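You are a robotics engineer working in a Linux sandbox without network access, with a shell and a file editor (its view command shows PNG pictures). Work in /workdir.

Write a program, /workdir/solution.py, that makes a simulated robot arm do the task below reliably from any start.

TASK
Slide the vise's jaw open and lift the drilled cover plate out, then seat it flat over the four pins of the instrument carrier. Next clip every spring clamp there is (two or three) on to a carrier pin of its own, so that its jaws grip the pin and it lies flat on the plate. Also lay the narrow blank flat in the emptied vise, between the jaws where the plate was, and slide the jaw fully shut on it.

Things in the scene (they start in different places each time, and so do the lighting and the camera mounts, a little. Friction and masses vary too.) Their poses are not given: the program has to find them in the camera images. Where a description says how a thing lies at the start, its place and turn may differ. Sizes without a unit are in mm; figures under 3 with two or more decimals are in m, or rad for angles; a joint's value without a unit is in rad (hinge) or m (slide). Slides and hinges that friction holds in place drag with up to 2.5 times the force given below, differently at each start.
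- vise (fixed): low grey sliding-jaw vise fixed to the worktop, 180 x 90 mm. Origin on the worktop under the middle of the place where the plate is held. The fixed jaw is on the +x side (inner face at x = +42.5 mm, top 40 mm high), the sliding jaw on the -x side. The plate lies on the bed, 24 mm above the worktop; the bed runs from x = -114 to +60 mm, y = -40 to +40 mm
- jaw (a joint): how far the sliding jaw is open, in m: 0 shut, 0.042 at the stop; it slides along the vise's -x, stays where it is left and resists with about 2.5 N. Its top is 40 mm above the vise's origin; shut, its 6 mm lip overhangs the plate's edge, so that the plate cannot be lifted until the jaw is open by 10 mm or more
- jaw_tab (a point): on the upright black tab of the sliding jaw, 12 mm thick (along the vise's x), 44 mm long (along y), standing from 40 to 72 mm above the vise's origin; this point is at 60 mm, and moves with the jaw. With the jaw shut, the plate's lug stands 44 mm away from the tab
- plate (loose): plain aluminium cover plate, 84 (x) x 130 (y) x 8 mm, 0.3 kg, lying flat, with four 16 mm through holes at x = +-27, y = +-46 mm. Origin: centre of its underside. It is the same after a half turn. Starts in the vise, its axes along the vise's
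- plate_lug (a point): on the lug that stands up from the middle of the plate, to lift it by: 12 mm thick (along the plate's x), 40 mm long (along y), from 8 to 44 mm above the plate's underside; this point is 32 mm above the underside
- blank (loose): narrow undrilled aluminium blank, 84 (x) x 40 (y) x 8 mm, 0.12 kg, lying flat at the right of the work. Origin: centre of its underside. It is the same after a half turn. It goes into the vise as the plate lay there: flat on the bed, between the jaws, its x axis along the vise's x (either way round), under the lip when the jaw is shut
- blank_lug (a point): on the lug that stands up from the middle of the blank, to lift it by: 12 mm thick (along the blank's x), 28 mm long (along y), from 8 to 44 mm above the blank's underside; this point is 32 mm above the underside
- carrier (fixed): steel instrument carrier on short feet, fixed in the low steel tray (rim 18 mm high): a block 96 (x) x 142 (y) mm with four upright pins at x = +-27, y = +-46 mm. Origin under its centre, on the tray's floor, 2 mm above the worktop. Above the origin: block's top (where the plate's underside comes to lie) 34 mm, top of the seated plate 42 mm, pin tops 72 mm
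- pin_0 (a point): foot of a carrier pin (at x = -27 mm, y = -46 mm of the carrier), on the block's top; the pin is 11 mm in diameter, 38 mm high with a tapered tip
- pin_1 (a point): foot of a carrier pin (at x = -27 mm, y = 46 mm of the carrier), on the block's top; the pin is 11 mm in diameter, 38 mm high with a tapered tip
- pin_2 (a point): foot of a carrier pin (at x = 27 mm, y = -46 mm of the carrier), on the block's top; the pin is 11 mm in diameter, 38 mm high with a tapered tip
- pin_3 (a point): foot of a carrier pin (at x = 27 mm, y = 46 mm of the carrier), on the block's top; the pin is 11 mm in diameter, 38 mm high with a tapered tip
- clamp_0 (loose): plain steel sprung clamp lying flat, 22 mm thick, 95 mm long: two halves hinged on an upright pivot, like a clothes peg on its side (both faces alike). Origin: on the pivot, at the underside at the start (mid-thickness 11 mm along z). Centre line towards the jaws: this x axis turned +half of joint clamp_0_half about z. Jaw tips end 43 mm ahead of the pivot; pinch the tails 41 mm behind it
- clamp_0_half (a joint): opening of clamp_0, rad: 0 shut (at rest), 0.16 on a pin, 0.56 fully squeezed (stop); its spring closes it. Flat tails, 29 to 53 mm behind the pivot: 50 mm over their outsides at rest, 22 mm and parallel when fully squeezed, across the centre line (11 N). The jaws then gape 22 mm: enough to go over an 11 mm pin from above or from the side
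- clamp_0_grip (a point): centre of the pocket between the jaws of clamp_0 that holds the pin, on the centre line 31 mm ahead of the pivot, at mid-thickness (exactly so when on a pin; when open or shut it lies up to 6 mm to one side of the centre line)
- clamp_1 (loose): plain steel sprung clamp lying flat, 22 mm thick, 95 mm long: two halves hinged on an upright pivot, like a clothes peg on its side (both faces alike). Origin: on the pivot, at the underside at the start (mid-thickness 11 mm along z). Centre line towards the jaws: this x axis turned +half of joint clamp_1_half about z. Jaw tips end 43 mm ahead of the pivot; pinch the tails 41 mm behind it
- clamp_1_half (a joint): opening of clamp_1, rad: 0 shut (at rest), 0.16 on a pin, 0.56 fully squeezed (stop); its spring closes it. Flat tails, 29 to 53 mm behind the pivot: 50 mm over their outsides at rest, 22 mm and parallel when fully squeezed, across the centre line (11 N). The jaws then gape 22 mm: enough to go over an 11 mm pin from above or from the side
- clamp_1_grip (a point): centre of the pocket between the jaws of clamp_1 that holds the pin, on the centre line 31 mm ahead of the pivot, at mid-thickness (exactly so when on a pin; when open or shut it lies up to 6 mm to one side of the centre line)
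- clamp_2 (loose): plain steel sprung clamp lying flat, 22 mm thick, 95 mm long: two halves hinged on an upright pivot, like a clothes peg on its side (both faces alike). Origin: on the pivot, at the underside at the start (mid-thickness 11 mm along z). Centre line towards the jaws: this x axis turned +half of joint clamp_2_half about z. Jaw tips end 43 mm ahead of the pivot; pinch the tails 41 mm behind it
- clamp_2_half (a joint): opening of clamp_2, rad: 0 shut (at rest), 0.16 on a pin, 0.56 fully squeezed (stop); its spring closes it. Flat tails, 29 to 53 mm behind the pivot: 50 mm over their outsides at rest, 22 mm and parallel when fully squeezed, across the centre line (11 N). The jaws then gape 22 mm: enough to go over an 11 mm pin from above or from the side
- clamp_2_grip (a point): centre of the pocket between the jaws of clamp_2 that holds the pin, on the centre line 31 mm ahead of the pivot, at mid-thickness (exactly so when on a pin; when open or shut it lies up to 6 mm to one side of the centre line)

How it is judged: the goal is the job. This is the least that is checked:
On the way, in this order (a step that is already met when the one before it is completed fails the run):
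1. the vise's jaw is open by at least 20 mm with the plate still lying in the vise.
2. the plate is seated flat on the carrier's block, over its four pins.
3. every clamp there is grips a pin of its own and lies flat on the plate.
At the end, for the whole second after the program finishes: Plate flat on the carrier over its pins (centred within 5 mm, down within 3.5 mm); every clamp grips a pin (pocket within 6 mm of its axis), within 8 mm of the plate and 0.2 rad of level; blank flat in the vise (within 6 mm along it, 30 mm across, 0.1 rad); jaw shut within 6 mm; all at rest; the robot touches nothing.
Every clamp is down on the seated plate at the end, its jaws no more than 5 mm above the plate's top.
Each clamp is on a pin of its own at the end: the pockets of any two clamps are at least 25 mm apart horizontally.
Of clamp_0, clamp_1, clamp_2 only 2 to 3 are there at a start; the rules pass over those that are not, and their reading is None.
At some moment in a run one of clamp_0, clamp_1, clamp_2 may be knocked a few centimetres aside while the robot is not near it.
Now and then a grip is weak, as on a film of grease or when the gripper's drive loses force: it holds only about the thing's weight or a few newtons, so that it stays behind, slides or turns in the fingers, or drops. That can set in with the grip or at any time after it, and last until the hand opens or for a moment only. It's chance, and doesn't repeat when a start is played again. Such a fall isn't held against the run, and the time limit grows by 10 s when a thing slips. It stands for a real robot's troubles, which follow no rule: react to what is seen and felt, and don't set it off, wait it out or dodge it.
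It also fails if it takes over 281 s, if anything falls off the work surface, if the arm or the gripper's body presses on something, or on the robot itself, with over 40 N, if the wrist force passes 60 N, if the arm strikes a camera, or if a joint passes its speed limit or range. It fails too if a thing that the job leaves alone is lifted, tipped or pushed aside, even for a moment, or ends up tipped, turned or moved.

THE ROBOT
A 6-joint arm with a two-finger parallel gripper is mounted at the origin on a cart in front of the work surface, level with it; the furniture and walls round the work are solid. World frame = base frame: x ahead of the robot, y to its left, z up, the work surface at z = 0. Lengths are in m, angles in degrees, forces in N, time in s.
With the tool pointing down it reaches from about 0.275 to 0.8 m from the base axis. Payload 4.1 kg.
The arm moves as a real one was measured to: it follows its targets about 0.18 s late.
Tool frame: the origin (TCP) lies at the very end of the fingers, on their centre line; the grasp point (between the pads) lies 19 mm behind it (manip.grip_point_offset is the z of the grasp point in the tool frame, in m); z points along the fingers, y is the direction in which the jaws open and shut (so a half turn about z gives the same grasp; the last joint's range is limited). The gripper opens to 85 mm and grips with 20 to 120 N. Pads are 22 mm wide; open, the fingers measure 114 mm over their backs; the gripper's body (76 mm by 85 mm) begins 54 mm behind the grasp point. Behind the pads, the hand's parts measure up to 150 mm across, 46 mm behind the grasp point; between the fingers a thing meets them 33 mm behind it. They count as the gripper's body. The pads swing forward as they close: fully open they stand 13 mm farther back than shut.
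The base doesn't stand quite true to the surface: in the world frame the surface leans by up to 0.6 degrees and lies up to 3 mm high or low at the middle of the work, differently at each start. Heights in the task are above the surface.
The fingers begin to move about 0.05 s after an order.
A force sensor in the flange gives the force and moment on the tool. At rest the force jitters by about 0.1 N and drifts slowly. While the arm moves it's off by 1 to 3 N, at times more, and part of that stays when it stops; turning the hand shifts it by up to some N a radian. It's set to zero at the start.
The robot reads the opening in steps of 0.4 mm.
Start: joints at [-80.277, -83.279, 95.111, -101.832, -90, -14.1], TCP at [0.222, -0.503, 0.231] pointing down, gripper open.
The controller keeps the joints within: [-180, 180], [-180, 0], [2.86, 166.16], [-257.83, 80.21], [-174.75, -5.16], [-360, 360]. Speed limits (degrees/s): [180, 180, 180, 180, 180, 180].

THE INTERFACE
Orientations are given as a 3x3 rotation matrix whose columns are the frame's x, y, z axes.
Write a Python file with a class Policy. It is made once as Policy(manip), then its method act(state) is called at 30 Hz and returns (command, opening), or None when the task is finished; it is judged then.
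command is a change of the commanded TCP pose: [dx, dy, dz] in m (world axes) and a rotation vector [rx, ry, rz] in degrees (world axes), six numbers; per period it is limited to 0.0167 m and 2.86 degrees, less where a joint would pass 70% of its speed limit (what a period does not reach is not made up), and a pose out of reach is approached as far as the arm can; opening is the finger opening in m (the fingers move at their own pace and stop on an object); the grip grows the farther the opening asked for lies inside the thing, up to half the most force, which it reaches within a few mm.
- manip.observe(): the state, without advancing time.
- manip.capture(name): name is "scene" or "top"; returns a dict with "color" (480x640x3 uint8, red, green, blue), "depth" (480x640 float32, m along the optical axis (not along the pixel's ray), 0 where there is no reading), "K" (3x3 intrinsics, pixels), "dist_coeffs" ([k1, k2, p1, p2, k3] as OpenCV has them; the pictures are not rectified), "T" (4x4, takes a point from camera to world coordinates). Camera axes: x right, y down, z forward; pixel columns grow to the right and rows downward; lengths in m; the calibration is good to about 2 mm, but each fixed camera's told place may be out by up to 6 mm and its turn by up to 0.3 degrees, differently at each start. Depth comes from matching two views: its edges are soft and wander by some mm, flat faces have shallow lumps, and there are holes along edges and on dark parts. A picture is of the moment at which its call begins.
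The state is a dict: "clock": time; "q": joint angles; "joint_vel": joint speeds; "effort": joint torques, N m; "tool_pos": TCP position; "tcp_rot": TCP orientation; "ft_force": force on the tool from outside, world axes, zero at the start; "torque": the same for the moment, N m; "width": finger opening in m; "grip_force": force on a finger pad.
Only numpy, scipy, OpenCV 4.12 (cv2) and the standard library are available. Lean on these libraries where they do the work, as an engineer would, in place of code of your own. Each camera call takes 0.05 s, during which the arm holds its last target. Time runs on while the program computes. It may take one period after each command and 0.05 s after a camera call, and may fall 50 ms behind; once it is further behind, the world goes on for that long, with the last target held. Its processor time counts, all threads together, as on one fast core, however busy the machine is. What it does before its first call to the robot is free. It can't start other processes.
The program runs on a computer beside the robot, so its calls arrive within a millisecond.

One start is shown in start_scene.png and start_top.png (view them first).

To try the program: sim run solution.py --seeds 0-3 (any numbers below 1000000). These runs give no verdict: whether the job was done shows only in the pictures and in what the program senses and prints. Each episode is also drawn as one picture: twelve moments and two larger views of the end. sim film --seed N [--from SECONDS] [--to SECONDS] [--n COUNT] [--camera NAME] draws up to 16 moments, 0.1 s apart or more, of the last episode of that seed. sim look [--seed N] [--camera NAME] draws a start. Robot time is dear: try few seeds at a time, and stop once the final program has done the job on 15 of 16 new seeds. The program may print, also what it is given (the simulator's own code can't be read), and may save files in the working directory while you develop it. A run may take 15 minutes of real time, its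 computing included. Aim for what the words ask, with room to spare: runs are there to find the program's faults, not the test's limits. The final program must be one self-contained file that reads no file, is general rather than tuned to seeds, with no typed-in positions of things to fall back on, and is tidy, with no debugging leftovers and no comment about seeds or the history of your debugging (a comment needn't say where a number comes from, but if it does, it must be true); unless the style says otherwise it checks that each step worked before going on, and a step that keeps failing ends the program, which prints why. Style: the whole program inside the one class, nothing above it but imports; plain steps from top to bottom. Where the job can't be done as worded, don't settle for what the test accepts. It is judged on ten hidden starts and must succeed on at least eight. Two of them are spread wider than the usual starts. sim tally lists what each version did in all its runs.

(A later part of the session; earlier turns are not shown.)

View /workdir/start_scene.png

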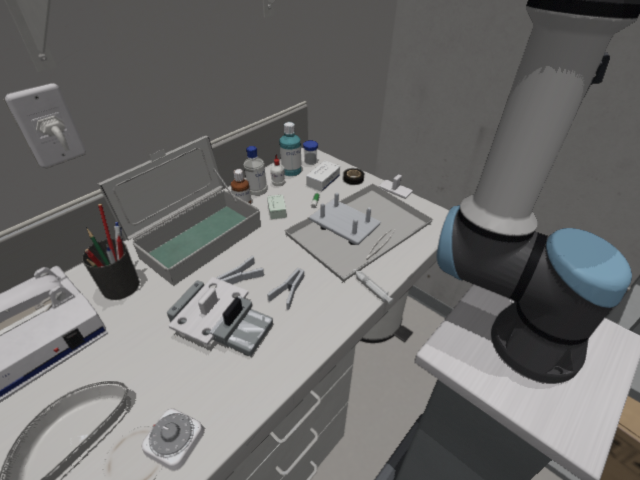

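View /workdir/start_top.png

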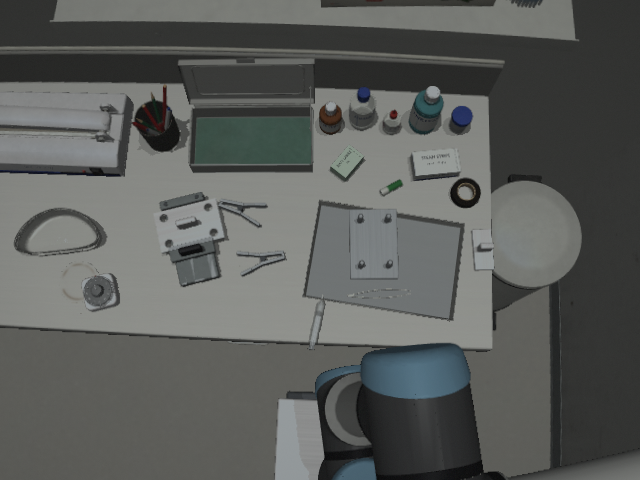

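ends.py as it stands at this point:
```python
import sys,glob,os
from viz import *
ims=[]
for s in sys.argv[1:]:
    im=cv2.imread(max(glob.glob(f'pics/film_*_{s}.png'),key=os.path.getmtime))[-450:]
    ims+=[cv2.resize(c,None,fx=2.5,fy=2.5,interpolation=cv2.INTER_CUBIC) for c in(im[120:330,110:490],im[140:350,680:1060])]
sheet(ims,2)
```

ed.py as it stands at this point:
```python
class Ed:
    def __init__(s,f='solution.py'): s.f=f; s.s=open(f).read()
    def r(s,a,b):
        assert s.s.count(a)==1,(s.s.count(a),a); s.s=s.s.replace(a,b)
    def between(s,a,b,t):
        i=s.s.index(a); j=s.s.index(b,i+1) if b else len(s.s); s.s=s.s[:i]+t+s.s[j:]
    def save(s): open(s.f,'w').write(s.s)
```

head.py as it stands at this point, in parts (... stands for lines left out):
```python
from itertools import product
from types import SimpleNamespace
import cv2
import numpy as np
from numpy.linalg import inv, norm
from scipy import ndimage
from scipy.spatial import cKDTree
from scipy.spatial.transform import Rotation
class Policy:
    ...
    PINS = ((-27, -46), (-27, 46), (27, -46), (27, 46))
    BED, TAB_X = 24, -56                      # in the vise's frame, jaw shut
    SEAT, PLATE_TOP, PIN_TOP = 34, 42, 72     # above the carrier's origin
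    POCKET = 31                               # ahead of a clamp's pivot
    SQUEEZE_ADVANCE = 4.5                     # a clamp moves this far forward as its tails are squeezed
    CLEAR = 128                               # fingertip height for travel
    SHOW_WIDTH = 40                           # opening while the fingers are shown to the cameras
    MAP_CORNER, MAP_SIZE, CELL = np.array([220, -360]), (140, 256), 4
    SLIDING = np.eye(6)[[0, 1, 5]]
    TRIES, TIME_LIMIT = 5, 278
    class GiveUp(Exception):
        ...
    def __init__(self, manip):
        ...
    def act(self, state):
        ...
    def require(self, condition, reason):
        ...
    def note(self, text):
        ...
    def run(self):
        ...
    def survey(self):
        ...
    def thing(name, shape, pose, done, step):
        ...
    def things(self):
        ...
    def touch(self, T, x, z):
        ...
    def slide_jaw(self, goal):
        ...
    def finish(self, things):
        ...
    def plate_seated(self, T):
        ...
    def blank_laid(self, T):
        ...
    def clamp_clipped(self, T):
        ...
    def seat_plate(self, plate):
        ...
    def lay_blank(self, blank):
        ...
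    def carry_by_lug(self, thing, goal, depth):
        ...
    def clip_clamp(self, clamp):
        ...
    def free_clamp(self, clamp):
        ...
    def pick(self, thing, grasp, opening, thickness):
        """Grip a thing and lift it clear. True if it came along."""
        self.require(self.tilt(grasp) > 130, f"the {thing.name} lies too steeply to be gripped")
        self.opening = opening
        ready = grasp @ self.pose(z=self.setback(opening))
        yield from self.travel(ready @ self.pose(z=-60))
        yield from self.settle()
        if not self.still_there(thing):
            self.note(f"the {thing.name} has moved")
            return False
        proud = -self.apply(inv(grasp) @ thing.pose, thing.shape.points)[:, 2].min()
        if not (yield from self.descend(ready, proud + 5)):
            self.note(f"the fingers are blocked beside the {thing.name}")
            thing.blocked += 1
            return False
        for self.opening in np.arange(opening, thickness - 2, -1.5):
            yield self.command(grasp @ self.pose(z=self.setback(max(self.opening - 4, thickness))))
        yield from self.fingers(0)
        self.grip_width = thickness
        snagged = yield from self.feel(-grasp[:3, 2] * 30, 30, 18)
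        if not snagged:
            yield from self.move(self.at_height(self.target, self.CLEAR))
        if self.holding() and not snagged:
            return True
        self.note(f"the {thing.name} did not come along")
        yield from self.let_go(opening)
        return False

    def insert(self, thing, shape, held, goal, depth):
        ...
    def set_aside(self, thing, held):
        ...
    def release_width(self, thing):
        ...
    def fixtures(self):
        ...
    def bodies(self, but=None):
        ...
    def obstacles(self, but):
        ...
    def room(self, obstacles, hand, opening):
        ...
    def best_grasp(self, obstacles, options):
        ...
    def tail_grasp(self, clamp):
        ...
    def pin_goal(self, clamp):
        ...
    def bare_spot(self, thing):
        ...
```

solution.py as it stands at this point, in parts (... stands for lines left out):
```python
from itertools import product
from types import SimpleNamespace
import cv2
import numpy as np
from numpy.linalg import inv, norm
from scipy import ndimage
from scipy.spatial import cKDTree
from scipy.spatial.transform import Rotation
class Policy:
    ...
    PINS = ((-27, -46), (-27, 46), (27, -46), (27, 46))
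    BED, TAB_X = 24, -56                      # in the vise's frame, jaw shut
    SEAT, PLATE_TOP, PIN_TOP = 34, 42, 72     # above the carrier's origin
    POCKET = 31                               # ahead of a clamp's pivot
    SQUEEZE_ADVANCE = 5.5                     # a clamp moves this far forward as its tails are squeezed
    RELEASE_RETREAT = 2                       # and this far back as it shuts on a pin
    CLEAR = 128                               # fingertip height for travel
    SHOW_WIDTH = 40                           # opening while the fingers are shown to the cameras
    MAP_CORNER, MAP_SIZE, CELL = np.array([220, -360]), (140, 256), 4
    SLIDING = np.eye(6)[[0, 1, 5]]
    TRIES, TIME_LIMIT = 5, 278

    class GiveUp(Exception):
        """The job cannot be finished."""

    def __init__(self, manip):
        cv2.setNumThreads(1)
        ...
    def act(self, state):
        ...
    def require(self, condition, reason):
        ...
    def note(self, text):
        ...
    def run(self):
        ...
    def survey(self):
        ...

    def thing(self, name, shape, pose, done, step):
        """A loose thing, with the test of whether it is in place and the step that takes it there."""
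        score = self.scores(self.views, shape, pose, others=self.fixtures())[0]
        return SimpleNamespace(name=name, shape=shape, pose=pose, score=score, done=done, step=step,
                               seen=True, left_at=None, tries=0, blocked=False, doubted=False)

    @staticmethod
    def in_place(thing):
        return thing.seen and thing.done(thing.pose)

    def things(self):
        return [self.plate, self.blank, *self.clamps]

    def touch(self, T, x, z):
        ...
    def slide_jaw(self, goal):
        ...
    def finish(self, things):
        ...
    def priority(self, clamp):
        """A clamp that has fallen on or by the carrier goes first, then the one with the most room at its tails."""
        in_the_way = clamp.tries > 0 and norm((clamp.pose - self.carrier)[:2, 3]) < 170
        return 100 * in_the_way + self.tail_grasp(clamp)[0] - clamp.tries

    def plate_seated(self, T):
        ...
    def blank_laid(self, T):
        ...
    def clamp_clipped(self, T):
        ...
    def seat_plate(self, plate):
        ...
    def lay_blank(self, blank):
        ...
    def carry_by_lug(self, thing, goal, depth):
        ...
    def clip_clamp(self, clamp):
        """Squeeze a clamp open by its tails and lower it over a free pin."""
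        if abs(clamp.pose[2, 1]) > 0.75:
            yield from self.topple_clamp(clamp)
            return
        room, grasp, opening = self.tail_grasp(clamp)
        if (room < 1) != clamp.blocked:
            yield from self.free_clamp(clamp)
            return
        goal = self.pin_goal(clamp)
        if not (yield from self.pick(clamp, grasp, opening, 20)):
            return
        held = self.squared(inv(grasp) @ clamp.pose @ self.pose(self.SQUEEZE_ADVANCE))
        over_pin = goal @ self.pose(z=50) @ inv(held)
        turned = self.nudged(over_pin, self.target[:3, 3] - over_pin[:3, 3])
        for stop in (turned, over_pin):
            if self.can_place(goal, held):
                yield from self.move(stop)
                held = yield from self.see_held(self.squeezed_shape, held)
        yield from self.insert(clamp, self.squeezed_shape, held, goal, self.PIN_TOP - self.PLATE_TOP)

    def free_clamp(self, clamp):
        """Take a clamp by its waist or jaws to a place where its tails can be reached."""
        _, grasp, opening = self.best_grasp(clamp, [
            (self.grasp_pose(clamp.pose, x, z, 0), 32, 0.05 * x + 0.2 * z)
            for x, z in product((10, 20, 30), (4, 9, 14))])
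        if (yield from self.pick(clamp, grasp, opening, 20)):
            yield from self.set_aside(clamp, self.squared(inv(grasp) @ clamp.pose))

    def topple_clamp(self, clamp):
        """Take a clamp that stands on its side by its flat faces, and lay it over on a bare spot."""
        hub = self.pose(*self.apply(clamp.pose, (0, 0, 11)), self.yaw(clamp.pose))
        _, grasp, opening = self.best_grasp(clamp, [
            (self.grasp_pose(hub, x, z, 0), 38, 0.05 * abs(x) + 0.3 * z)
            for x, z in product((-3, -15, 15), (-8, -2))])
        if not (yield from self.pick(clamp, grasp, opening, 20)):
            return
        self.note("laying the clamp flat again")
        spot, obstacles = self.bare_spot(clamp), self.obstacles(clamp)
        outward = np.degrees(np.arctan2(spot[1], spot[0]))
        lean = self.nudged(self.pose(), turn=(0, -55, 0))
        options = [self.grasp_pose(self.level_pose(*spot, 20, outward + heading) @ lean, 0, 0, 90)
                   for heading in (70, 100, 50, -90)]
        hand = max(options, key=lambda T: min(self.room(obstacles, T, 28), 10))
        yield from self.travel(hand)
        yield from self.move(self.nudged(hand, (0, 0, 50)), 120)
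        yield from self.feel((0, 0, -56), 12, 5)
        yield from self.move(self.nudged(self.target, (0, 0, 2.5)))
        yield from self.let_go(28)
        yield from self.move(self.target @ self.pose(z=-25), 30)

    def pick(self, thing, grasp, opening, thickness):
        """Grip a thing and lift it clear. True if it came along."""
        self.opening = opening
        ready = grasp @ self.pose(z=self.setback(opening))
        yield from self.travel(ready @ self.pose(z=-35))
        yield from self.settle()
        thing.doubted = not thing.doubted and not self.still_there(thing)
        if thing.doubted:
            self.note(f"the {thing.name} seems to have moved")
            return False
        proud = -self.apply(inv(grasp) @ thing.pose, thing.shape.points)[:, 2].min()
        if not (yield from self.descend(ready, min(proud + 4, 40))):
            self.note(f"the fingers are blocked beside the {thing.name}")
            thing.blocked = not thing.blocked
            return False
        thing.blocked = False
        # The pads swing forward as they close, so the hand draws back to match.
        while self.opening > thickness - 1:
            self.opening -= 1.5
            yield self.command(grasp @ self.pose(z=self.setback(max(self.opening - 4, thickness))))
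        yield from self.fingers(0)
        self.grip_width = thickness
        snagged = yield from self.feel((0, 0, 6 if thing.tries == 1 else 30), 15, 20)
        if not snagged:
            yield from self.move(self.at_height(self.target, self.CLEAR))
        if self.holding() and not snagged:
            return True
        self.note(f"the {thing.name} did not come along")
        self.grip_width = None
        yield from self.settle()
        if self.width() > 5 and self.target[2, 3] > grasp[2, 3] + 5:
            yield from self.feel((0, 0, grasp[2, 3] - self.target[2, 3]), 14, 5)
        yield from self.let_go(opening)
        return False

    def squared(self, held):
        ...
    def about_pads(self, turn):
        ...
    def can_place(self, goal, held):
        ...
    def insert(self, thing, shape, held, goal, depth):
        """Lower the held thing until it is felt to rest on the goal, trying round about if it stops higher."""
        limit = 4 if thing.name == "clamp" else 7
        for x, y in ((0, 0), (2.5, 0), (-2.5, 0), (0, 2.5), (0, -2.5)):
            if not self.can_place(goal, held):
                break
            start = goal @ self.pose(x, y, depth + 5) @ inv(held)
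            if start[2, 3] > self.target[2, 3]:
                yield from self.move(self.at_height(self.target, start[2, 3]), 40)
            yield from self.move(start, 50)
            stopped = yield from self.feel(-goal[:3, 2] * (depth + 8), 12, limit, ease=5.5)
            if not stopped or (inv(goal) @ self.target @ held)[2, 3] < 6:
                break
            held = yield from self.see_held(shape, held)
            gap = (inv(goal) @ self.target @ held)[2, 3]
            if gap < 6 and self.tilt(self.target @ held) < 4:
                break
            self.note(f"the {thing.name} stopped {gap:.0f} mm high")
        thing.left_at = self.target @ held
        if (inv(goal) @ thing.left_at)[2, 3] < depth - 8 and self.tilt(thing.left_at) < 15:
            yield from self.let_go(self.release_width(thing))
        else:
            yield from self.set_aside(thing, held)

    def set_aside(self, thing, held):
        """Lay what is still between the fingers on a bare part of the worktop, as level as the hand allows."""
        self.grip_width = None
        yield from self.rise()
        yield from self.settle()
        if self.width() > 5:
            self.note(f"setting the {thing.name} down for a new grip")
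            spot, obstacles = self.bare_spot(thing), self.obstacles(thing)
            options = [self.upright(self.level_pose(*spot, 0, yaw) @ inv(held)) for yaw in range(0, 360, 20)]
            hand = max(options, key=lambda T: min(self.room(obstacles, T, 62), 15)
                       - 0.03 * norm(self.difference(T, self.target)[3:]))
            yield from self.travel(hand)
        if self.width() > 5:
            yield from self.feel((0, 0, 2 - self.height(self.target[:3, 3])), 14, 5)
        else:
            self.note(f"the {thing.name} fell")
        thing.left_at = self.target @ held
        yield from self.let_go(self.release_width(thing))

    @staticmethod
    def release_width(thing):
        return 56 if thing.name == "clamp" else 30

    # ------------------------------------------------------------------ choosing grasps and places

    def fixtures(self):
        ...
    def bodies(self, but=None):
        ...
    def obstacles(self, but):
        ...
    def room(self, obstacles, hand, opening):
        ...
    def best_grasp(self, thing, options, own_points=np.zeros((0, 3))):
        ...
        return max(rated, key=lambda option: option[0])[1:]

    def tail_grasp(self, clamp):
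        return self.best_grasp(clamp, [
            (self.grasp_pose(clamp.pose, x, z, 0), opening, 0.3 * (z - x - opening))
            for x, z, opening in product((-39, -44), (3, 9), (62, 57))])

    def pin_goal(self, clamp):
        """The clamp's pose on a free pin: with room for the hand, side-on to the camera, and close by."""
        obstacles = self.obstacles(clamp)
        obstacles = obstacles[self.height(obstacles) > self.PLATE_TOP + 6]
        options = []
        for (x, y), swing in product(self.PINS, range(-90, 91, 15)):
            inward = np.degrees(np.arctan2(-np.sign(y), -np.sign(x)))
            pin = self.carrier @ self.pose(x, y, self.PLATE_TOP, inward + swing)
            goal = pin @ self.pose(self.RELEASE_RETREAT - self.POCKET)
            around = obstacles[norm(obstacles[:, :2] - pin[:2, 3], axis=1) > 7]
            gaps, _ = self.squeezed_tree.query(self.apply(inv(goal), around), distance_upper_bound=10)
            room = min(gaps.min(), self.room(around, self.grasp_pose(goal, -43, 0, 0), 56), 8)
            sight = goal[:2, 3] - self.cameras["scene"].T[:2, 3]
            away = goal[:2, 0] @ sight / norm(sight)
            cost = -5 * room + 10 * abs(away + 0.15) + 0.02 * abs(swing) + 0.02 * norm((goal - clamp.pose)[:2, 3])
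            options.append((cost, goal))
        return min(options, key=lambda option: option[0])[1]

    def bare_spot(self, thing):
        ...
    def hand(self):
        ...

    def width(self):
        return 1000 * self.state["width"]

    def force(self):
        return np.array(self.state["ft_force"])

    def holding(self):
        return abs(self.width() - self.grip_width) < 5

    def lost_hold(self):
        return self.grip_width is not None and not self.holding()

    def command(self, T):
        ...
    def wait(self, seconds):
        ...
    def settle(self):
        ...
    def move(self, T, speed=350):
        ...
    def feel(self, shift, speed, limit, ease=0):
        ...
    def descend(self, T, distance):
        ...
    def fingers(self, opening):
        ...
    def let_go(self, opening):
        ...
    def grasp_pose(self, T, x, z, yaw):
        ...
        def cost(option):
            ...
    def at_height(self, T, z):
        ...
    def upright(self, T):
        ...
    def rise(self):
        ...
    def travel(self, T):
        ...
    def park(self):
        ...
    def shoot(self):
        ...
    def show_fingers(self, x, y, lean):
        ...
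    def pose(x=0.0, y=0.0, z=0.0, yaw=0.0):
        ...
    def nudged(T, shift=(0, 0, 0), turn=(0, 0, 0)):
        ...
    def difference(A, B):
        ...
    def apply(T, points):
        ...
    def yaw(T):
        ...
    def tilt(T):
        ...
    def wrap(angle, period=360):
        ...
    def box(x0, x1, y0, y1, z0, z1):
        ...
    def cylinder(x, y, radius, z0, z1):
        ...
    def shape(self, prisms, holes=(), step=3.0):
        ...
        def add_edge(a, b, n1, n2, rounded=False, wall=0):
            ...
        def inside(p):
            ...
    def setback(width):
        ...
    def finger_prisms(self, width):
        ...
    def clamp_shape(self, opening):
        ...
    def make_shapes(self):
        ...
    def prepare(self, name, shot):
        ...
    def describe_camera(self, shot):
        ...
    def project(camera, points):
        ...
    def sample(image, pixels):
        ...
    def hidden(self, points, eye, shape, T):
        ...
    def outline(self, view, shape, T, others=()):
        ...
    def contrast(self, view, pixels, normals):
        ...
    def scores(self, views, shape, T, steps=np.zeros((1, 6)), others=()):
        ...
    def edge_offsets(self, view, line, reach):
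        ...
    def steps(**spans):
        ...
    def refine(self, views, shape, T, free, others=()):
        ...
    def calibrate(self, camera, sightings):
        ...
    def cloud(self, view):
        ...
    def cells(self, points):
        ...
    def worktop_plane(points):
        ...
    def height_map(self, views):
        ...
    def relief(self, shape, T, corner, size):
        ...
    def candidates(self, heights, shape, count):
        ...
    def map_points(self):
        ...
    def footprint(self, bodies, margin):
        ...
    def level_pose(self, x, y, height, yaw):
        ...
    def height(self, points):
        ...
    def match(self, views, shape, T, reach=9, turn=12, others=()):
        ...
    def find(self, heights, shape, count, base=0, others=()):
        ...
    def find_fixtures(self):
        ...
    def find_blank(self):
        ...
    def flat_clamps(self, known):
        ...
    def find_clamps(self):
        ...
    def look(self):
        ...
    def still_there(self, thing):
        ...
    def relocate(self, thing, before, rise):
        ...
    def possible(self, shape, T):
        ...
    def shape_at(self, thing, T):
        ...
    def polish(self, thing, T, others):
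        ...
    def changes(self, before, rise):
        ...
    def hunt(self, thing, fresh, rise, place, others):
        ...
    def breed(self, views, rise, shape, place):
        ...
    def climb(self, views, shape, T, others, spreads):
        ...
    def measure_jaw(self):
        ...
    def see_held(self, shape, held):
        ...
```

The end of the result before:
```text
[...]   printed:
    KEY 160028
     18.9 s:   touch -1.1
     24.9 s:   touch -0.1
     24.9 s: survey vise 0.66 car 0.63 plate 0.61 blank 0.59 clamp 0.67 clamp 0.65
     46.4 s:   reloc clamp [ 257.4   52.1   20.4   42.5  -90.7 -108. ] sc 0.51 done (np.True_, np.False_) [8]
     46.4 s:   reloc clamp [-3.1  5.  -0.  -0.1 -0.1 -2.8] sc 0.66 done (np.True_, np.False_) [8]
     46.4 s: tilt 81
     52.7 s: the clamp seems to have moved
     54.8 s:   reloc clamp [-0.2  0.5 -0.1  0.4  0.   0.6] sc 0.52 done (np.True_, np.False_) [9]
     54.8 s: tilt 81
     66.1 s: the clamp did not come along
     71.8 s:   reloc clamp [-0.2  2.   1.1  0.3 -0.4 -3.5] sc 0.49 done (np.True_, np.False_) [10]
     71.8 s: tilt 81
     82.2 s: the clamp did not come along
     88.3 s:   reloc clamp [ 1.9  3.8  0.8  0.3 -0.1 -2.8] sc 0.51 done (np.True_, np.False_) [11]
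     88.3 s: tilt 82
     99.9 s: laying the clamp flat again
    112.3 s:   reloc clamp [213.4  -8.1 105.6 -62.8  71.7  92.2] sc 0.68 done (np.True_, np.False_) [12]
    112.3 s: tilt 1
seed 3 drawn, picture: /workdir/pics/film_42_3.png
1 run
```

```bash
cd /workdir; sed -i 's/TRIES, TIME_LIMIT = 5, 278/TRIES, TIME_LIMIT = 6, 278/' solution.py; md5sum solution.py; sim run solution.py --seeds 200-203 | grep -v drawn; python3 ends.py 200 201 202 203; mv a.png b.png; sim run solution.py --seeds 204-207 | grep -v drawn; python3 ends.py 204 205 206 207
```

View /workdir/b.png

View /workdir/a.png

```text
e404658ae3ab9e928f980ecaa7f30d22  solution.py
seed 200: ran (156.32 s, 6.42 s of it while the program computed)
  peaks (forces smoothed over 0.04 s; joint_speed as a share of its limit): {'wrist_N': 24.96, 'joint_speed': 0.66}
  printed:
    154.8 s: done: plate seated, 3 clamps clipped on, blank shut in the vise
seed 201: ran (158.79 s, 6.83 s of it while the program computed)
  peaks (forces smoothed over 0.04 s; joint_speed as a share of its limit): {'wrist_N': 31.29, 'joint_speed': 0.65}
  printed:
    157.3 s: done: plate seated, 3 clamps clipped on, blank shut in the vise
seed 202: ran (137.04 s, 10.51 s of it while the program computed)
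  peaks (forces smoothed over 0.04 s; joint_speed as a share of its limit): {'wrist_N': 26.95, 'joint_speed': 0.55}
  printed:
    134.8 s: done: plate seated, 2 clamps clipped on, blank shut in the vise
seed 203: ran (137.36 s, 10.26 s of it while the program computed)
  peaks (forces smoothed over 0.04 s; joint_speed as a share of its limit): {'wrist_N': 30.82, 'joint_speed': 0.65}
  printed:
    135.3 s: done: plate seated, 2 clamps clipped on, blank shut in the vise
4 run
seed 204: ran (160.2 s, 6.83 s of it while the program computed)
  peaks (forces smoothed over 0.04 s; joint_speed as a share of its limit): {'wrist_N': 27.93, 'joint_speed': 0.68}
  printed:
    158.8 s: done: plate seated, 3 clamps clipped on, blank shut in the vise
seed 205: ran (141.91 s, 14.38 s of it while the program computed)
  peaks (forces smoothed over 0.04 s; joint_speed as a share of its limit): {'wrist_N': 26.75, 'joint_speed': 0.67}
  printed:
    139.9 s: done: plate seated, 2 clamps clipped on, blank shut in the vise
seed 206: ran (144.95 s, 13.48 s of it while the program computed)
  peaks (forces smoothed over 0.04 s; joint_speed as a share of its limit): {'wrist_N': 29.78, 'joint_speed': 0.6}
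  printed:
    142.8 s: done: plate seated, 2 clamps clipped on, blank shut in the vise
seed 207: ran (110.19 s, 10.19 s of it while the program computed)
  peaks (forces smoothed over 0.04 s; joint_speed as a share of its limit): {'wrist_N': 25.43, 'joint_speed': 0.52}
  printed:
     64.2 s: the fingers are blocked beside the clamp
     67.4 s: the clamp is not in place yet, trying again
     72.3 s: the fingers are blocked beside the clamp
     75.5 s: the clamp is not in place yet, trying again
     80.5 s: the fingers are blocked beside the clamp
     83.8 s: the clamp is not in place yet, trying again
     89.0 s: the fingers are blocked beside the clamp
     92.2 s: the clamp is not in place yet, trying again
     97.2 s: the fingers are blocked beside the clamp
    100.5 s: the clamp is not in place yet, trying again
    105.4 s: the fingers are blocked beside the clamp
    Gave up: the clamp is not in place after 6 tries.
4 run
```

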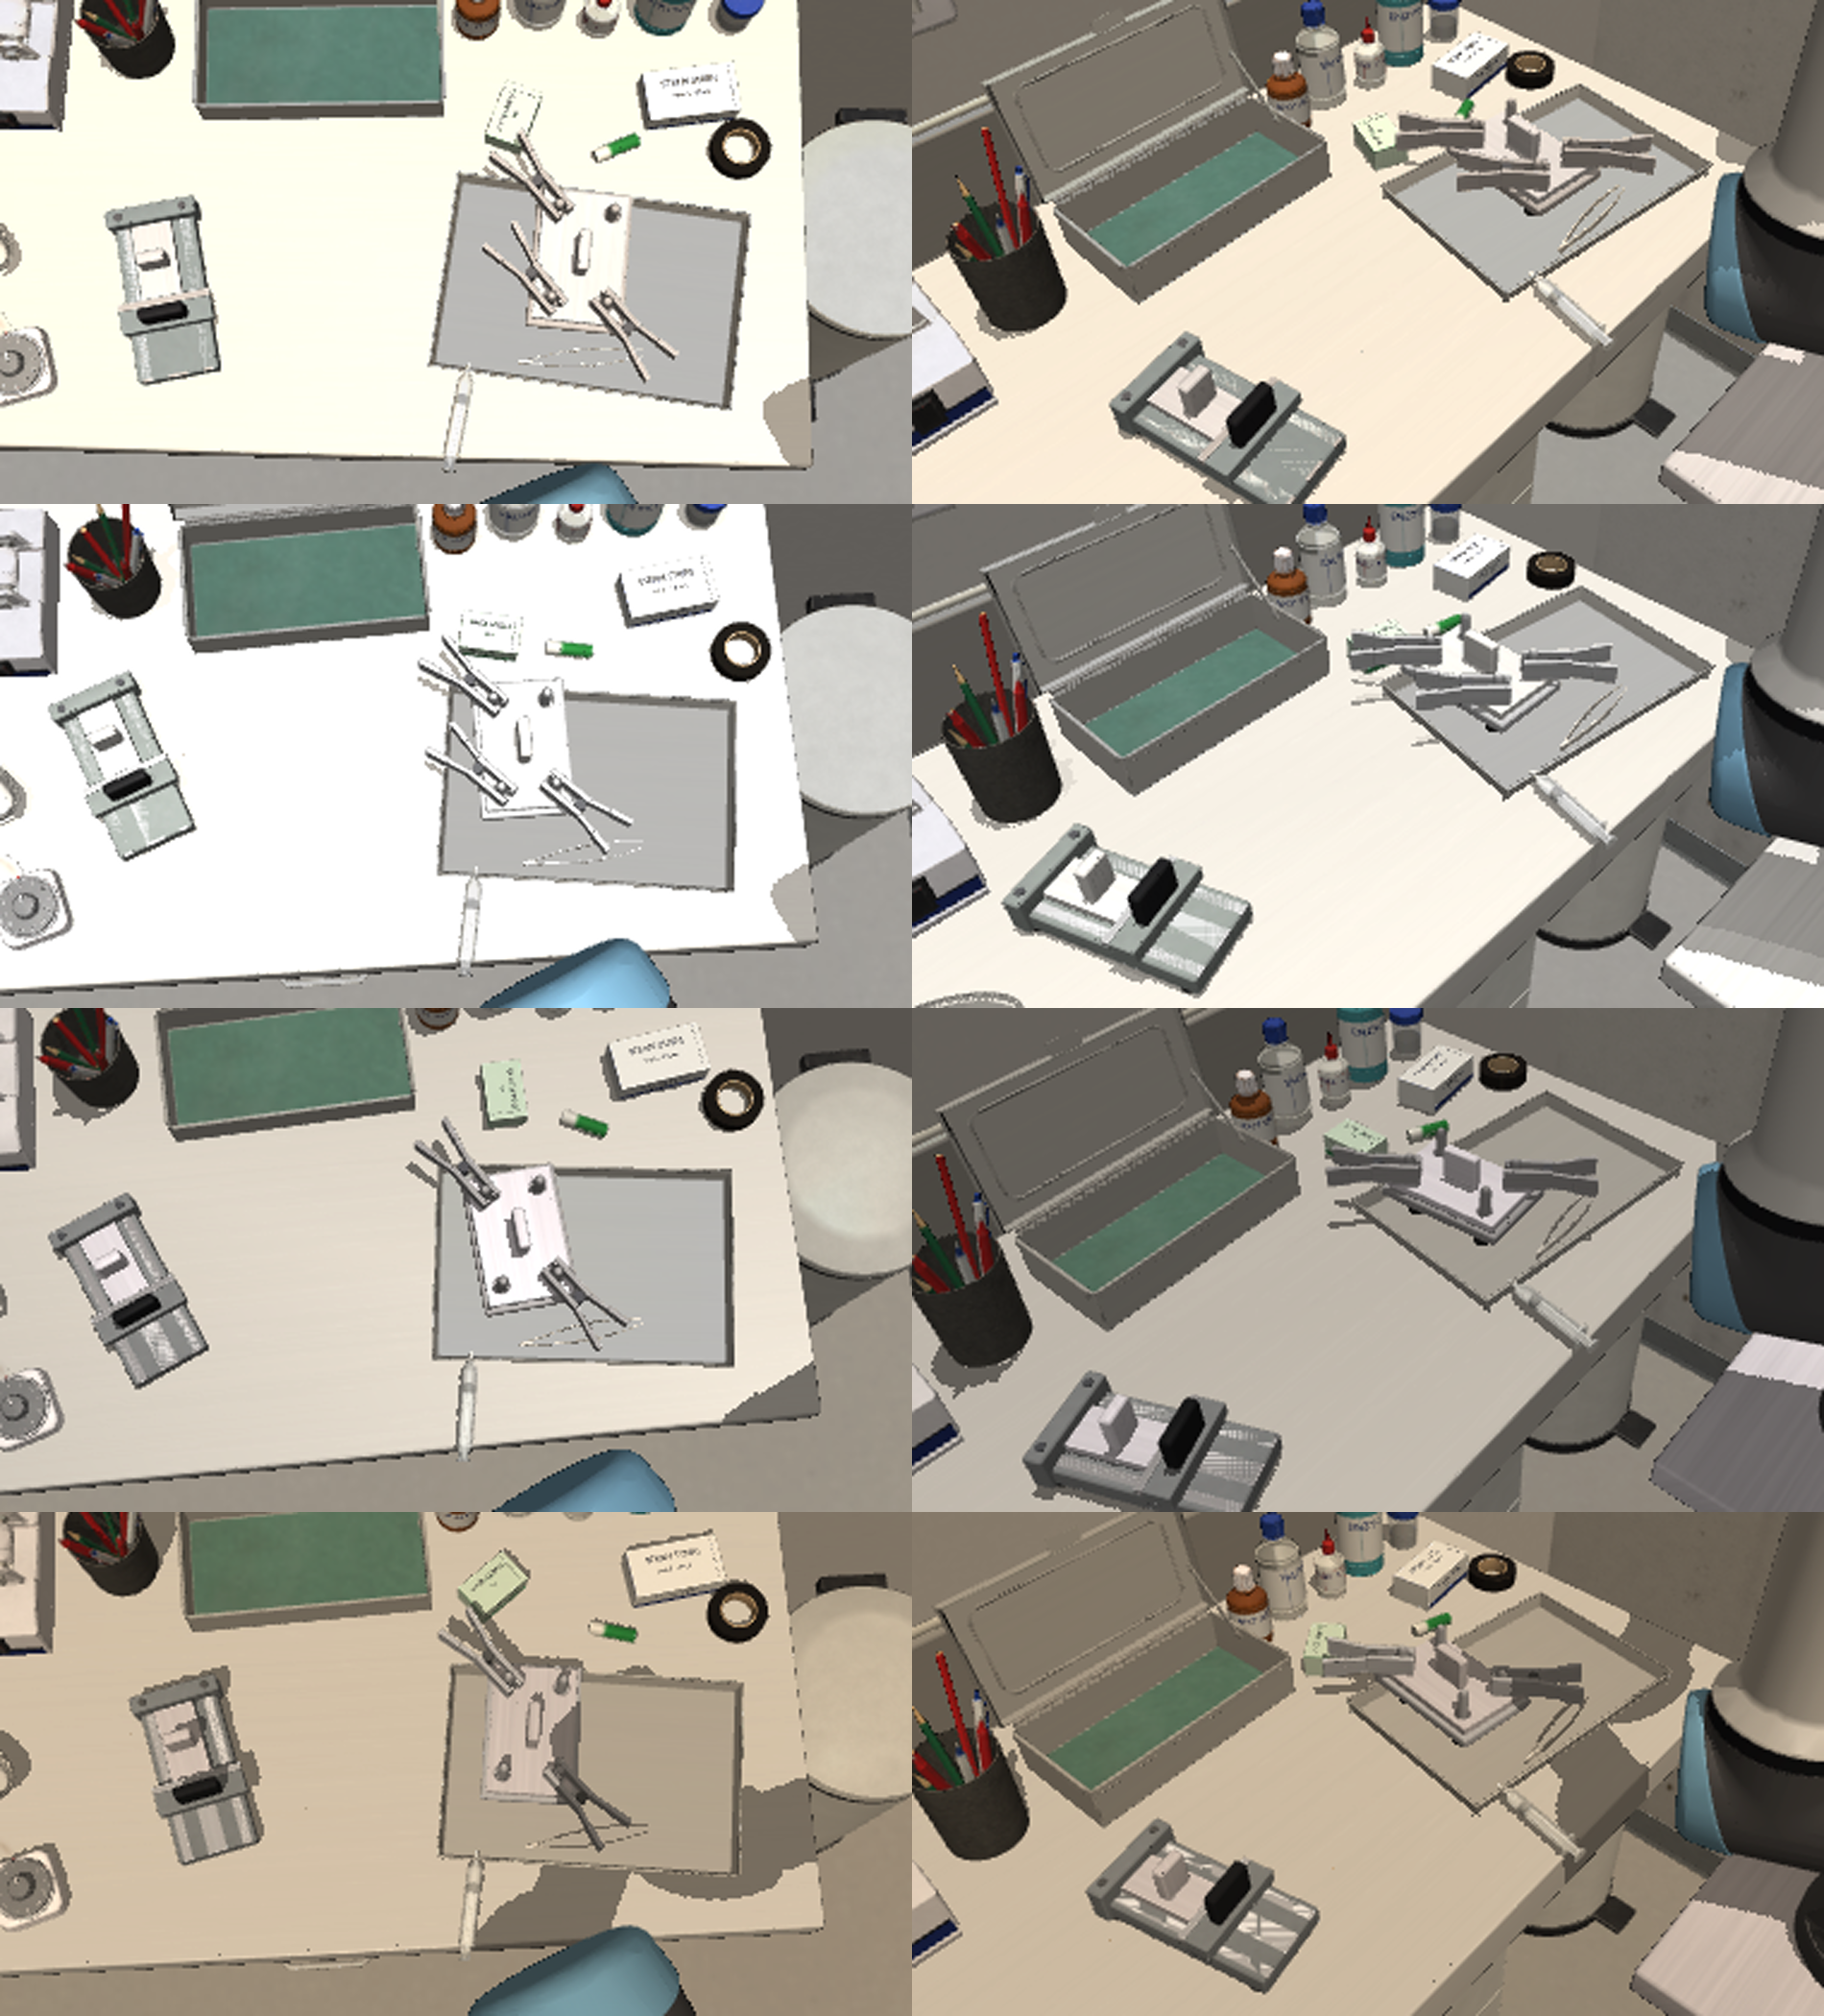

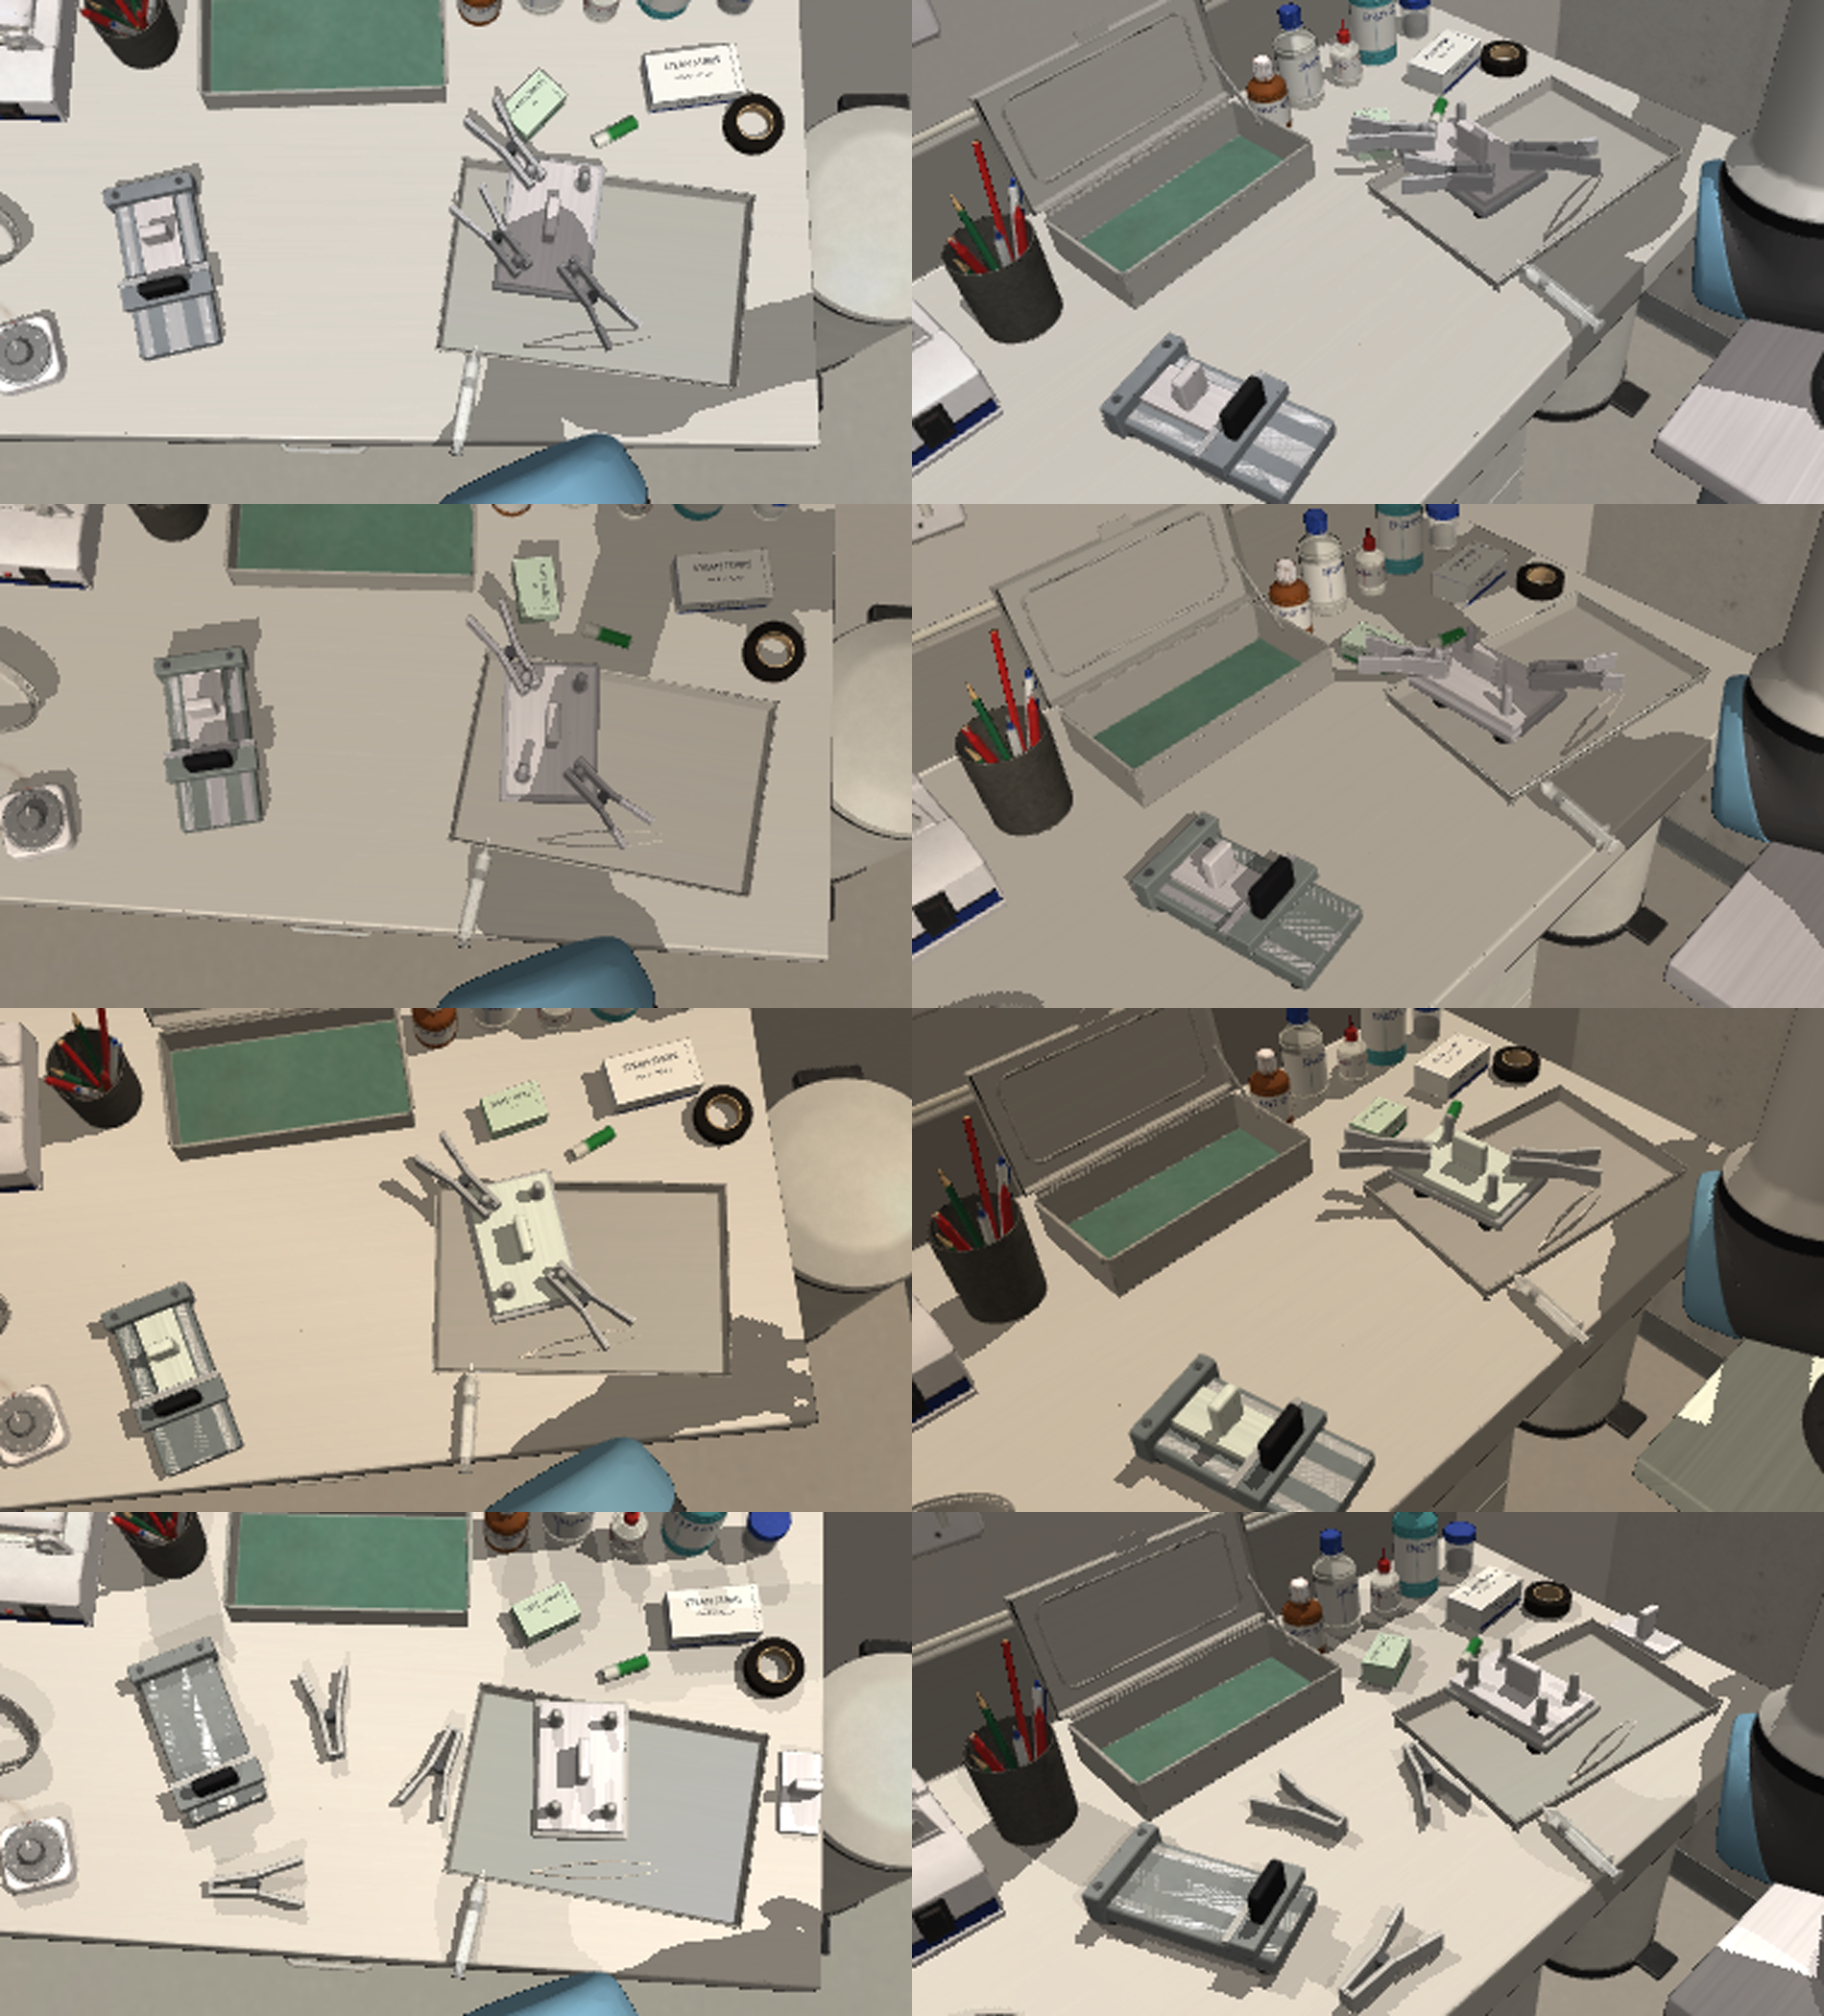

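```bash
cd /workdir; python3 - <<'E'
from ed import Ed
e=Ed()
e.between("        room, grasp, opening = self.tail_grasp(clamp)","        goal = self.pin_goal",'''        by_tails = self.tail_grasp(clamp)
        ways = sorted([(*by_tails, 20), *self.shifting_grasps(clamp)], key=lambda way: -min(way[0], 1))
        _, grasp, opening, thickness = ways[clamp.blocked % len(ways)]
        if grasp is not by_tails[1]:
            if (yield from self.pick(clamp, grasp, opening, thickness)):
                yield from self.set_aside(clamp, inv(grasp) @ clamp.pose, opening)
            return
''')
e.r('''        goal = self.pin_goal(clamp)
        if not (yield from self.pick(clamp, grasp, opening, 20)):''','''        goal = self.pin_goal(clamp)
        if not (yield from self.pick(clamp, grasp, opening, thickness)):''')
e.r('and lower it over a free pin."""','and lower it over a free pin, or first move it to where that can be done."""')
e.r('"""Squeeze a clamp open by its tails and lower it over a free pin, or first move it to where that can be done."""','"""Squeeze a clamp open and lower it over a free pin, or first move it to where that can be done."""')
e.between("    def free_clamp","    def topple_clamp","")
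e.r('''    def pin_goal(''','''    def shifting_grasps(self, clamp):
        """Other holds on a clamp, with the thickness gripped: the tail away from the tray, the jaws, the other tail."""
        by_jaws = self.best_grasp(clamp, [(self.grasp_pose(clamp.pose, x, z, 0), 32, 0.05 * x + 0.2 * z)
                                          for x, z in product((10, 20, 30), (4, 9, 14))])
        away = -np.sign(self.apply(inv(clamp.pose), self.carrier[:3, 3])[1])
        tails = [clamp.pose @ self.pose(yaw=-16 * side) @ self.pose(0, 9 * side) for side in (away, -away)]
        far, near = (self.best_grasp(clamp, [(self.grasp_pose(tail, -42, 4, 0), 16, 0)]) for tail in tails)
        return [(*far, 4), (*by_jaws, 20), (*near, 4)]

    def pin_goal(''')
e.r("blocked=False,","blocked=0,"); e.r("thing.blocked = not thing.blocked","thing.blocked += 1"); e.r("thing.blocked = False","thing.blocked = 0")
e.r("in_the_way = clamp.tries > 0 and","in_the_way = clamp.tries > clamp.blocked and")
e.r("self.tail_grasp(clamp)[0] - clamp.tries","self.tail_grasp(clamp)[0] - clamp.tries - 8 * clamp.blocked")
e.r("def set_aside(self, thing, held):","def set_aside(self, thing, held, opening):")
e.r('''        limit = 4 if thing.name == "clamp" else 7
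''','''        limit, opening = (4, 56) if thing.name == "clamp" else (7, 30)
''')
e.r("yield from self.set_aside(thing, held)","yield from self.set_aside(thing, held, opening)")
e.s=e.s.replace("self.let_go(self.release_width(thing))","self.let_go(opening)")
e.between("    @staticmethod\n    def release_width","    # ----","")
e.s=e.s.replace("self.width() > 5","self.occupied()")
e.r('''        yield from self.settle()
        if self.occupied() and''','''        yield from self.fingers(0)
        if self.occupied() and''')
e.r('''        yield from self.settle()
        if self.occupied():''','''        yield from self.fingers(0)
        if self.occupied():''')
e.r('''    def holding(self):
        return abs(''','''    def occupied(self):
        """Whether anything keeps the closed fingers apart."""
        return self.width() > 1

    def holding(self):
        return self.occupied() and abs(''')
e.save()
E
awk 'length>120' solution.py; cat solution.py devtail.py > dev.py; sim run dev.py --seeds 207 | grep -v "FORCE [23]"
cat dev.py - > sv.py <<'E'
class Policy(Policy):
    def run(s):
        s.target=s.hand(); yield from s.survey()
E
sim run sv.py --seeds 203-205 | grep -E "KEY|survey|Gave"
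```

```text
seed 207: ran (195.05 s, 6.32 s of it while the program computed)
  peaks (forces smoothed over 0.04 s; joint_speed as a share of its limit): {'wrist_N': 29.8, 'joint_speed': 0.54}
  printed:
    KEY 149714
     19.2 s:   touch -4.6
     25.6 s:   touch -3.8
     25.6 s: survey vise 0.60 car 0.62 plate 0.65 blank 0.61 clamp 0.65 clamp 0.64 clamp 0.64
     35.3 s:   jaw 33.5
     52.8 s:   inserted plate z 0.5
     55.5 s:   reloc plate [-0.6 -1.  -0.5 -0.  -0.  -0.4] sc 0.65 done (np.True_, np.True_) [9]
     60.5 s: the fingers are blocked beside the clamp
     63.8 s:   reloc clamp [-0.5 -1.6 -0.   0.   0.   0.2] sc 0.65 done (np.True_, np.False_) [10]
     84.2 s:   inserted clamp z -2.3
     87.5 s:   reloc clamp [-3.6  0.2  2.3 -0.   0.   1.9] sc 0.65 done (np.True_, np.True_) [13]
    108.5 s:   inserted clamp z -0.1
    111.3 s:   reloc clamp [-4.2 -0.7  0.1  0.  -0.  -0.6] sc 0.66 done (np.True_, np.True_) [16]
    111.3 s: the clamp is not in place yet, trying again
    121.6 s: setting the clamp down for a new grip
    136.1 s:   reloc clamp [-1.8  0.2 -0.2  0.   0.  -0.4] sc 0.64 done (np.True_, np.False_) [17]
    136.1 s: the clamp is not in place yet, trying again
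    156.4 s:   inserted clamp z 0.0
    159.9 s:   reloc clamp [-1.2 -0.9 -0.   0.  -0.  -0.6] sc 0.67 done (np.True_, np.True_) [20]
    177.2 s:   inserted blank z 0.1
    181.2 s:   reloc blank [ 0.1  1.5 -0.1  0.  -0.  -0.3] sc 0.66 done (np.True_, np.True_) [22]
    190.2 s:   jaw -2.0
    193.5 s:   reloc blank [ 5.1  1.4  0.  -0.   0.   1.8] sc 0.66 done (np.True_, np.True_) [23]
    193.5 s: done: plate seated, 3 clamps clipped on, blank shut in the vise
seed 207 drawn, picture: /workdir/pics/film_51_207.png
1 run
    KEY 139068
     23.6 s: survey vise 0.61 car 0.59 plate 0.61 blank 0.55 clamp 0.63 clamp 0.62
    KEY 143554
     25.4 s: survey vise 0.62 car 0.60 plate 0.62 blank 0.57 clamp 0.63 clamp 0.64 clamp 0.63
    KEY 145044
     25.4 s: survey vise 0.51 car 0.50 plate 0.53 blank 0.52 clamp 0.58 clamp 0.58
```

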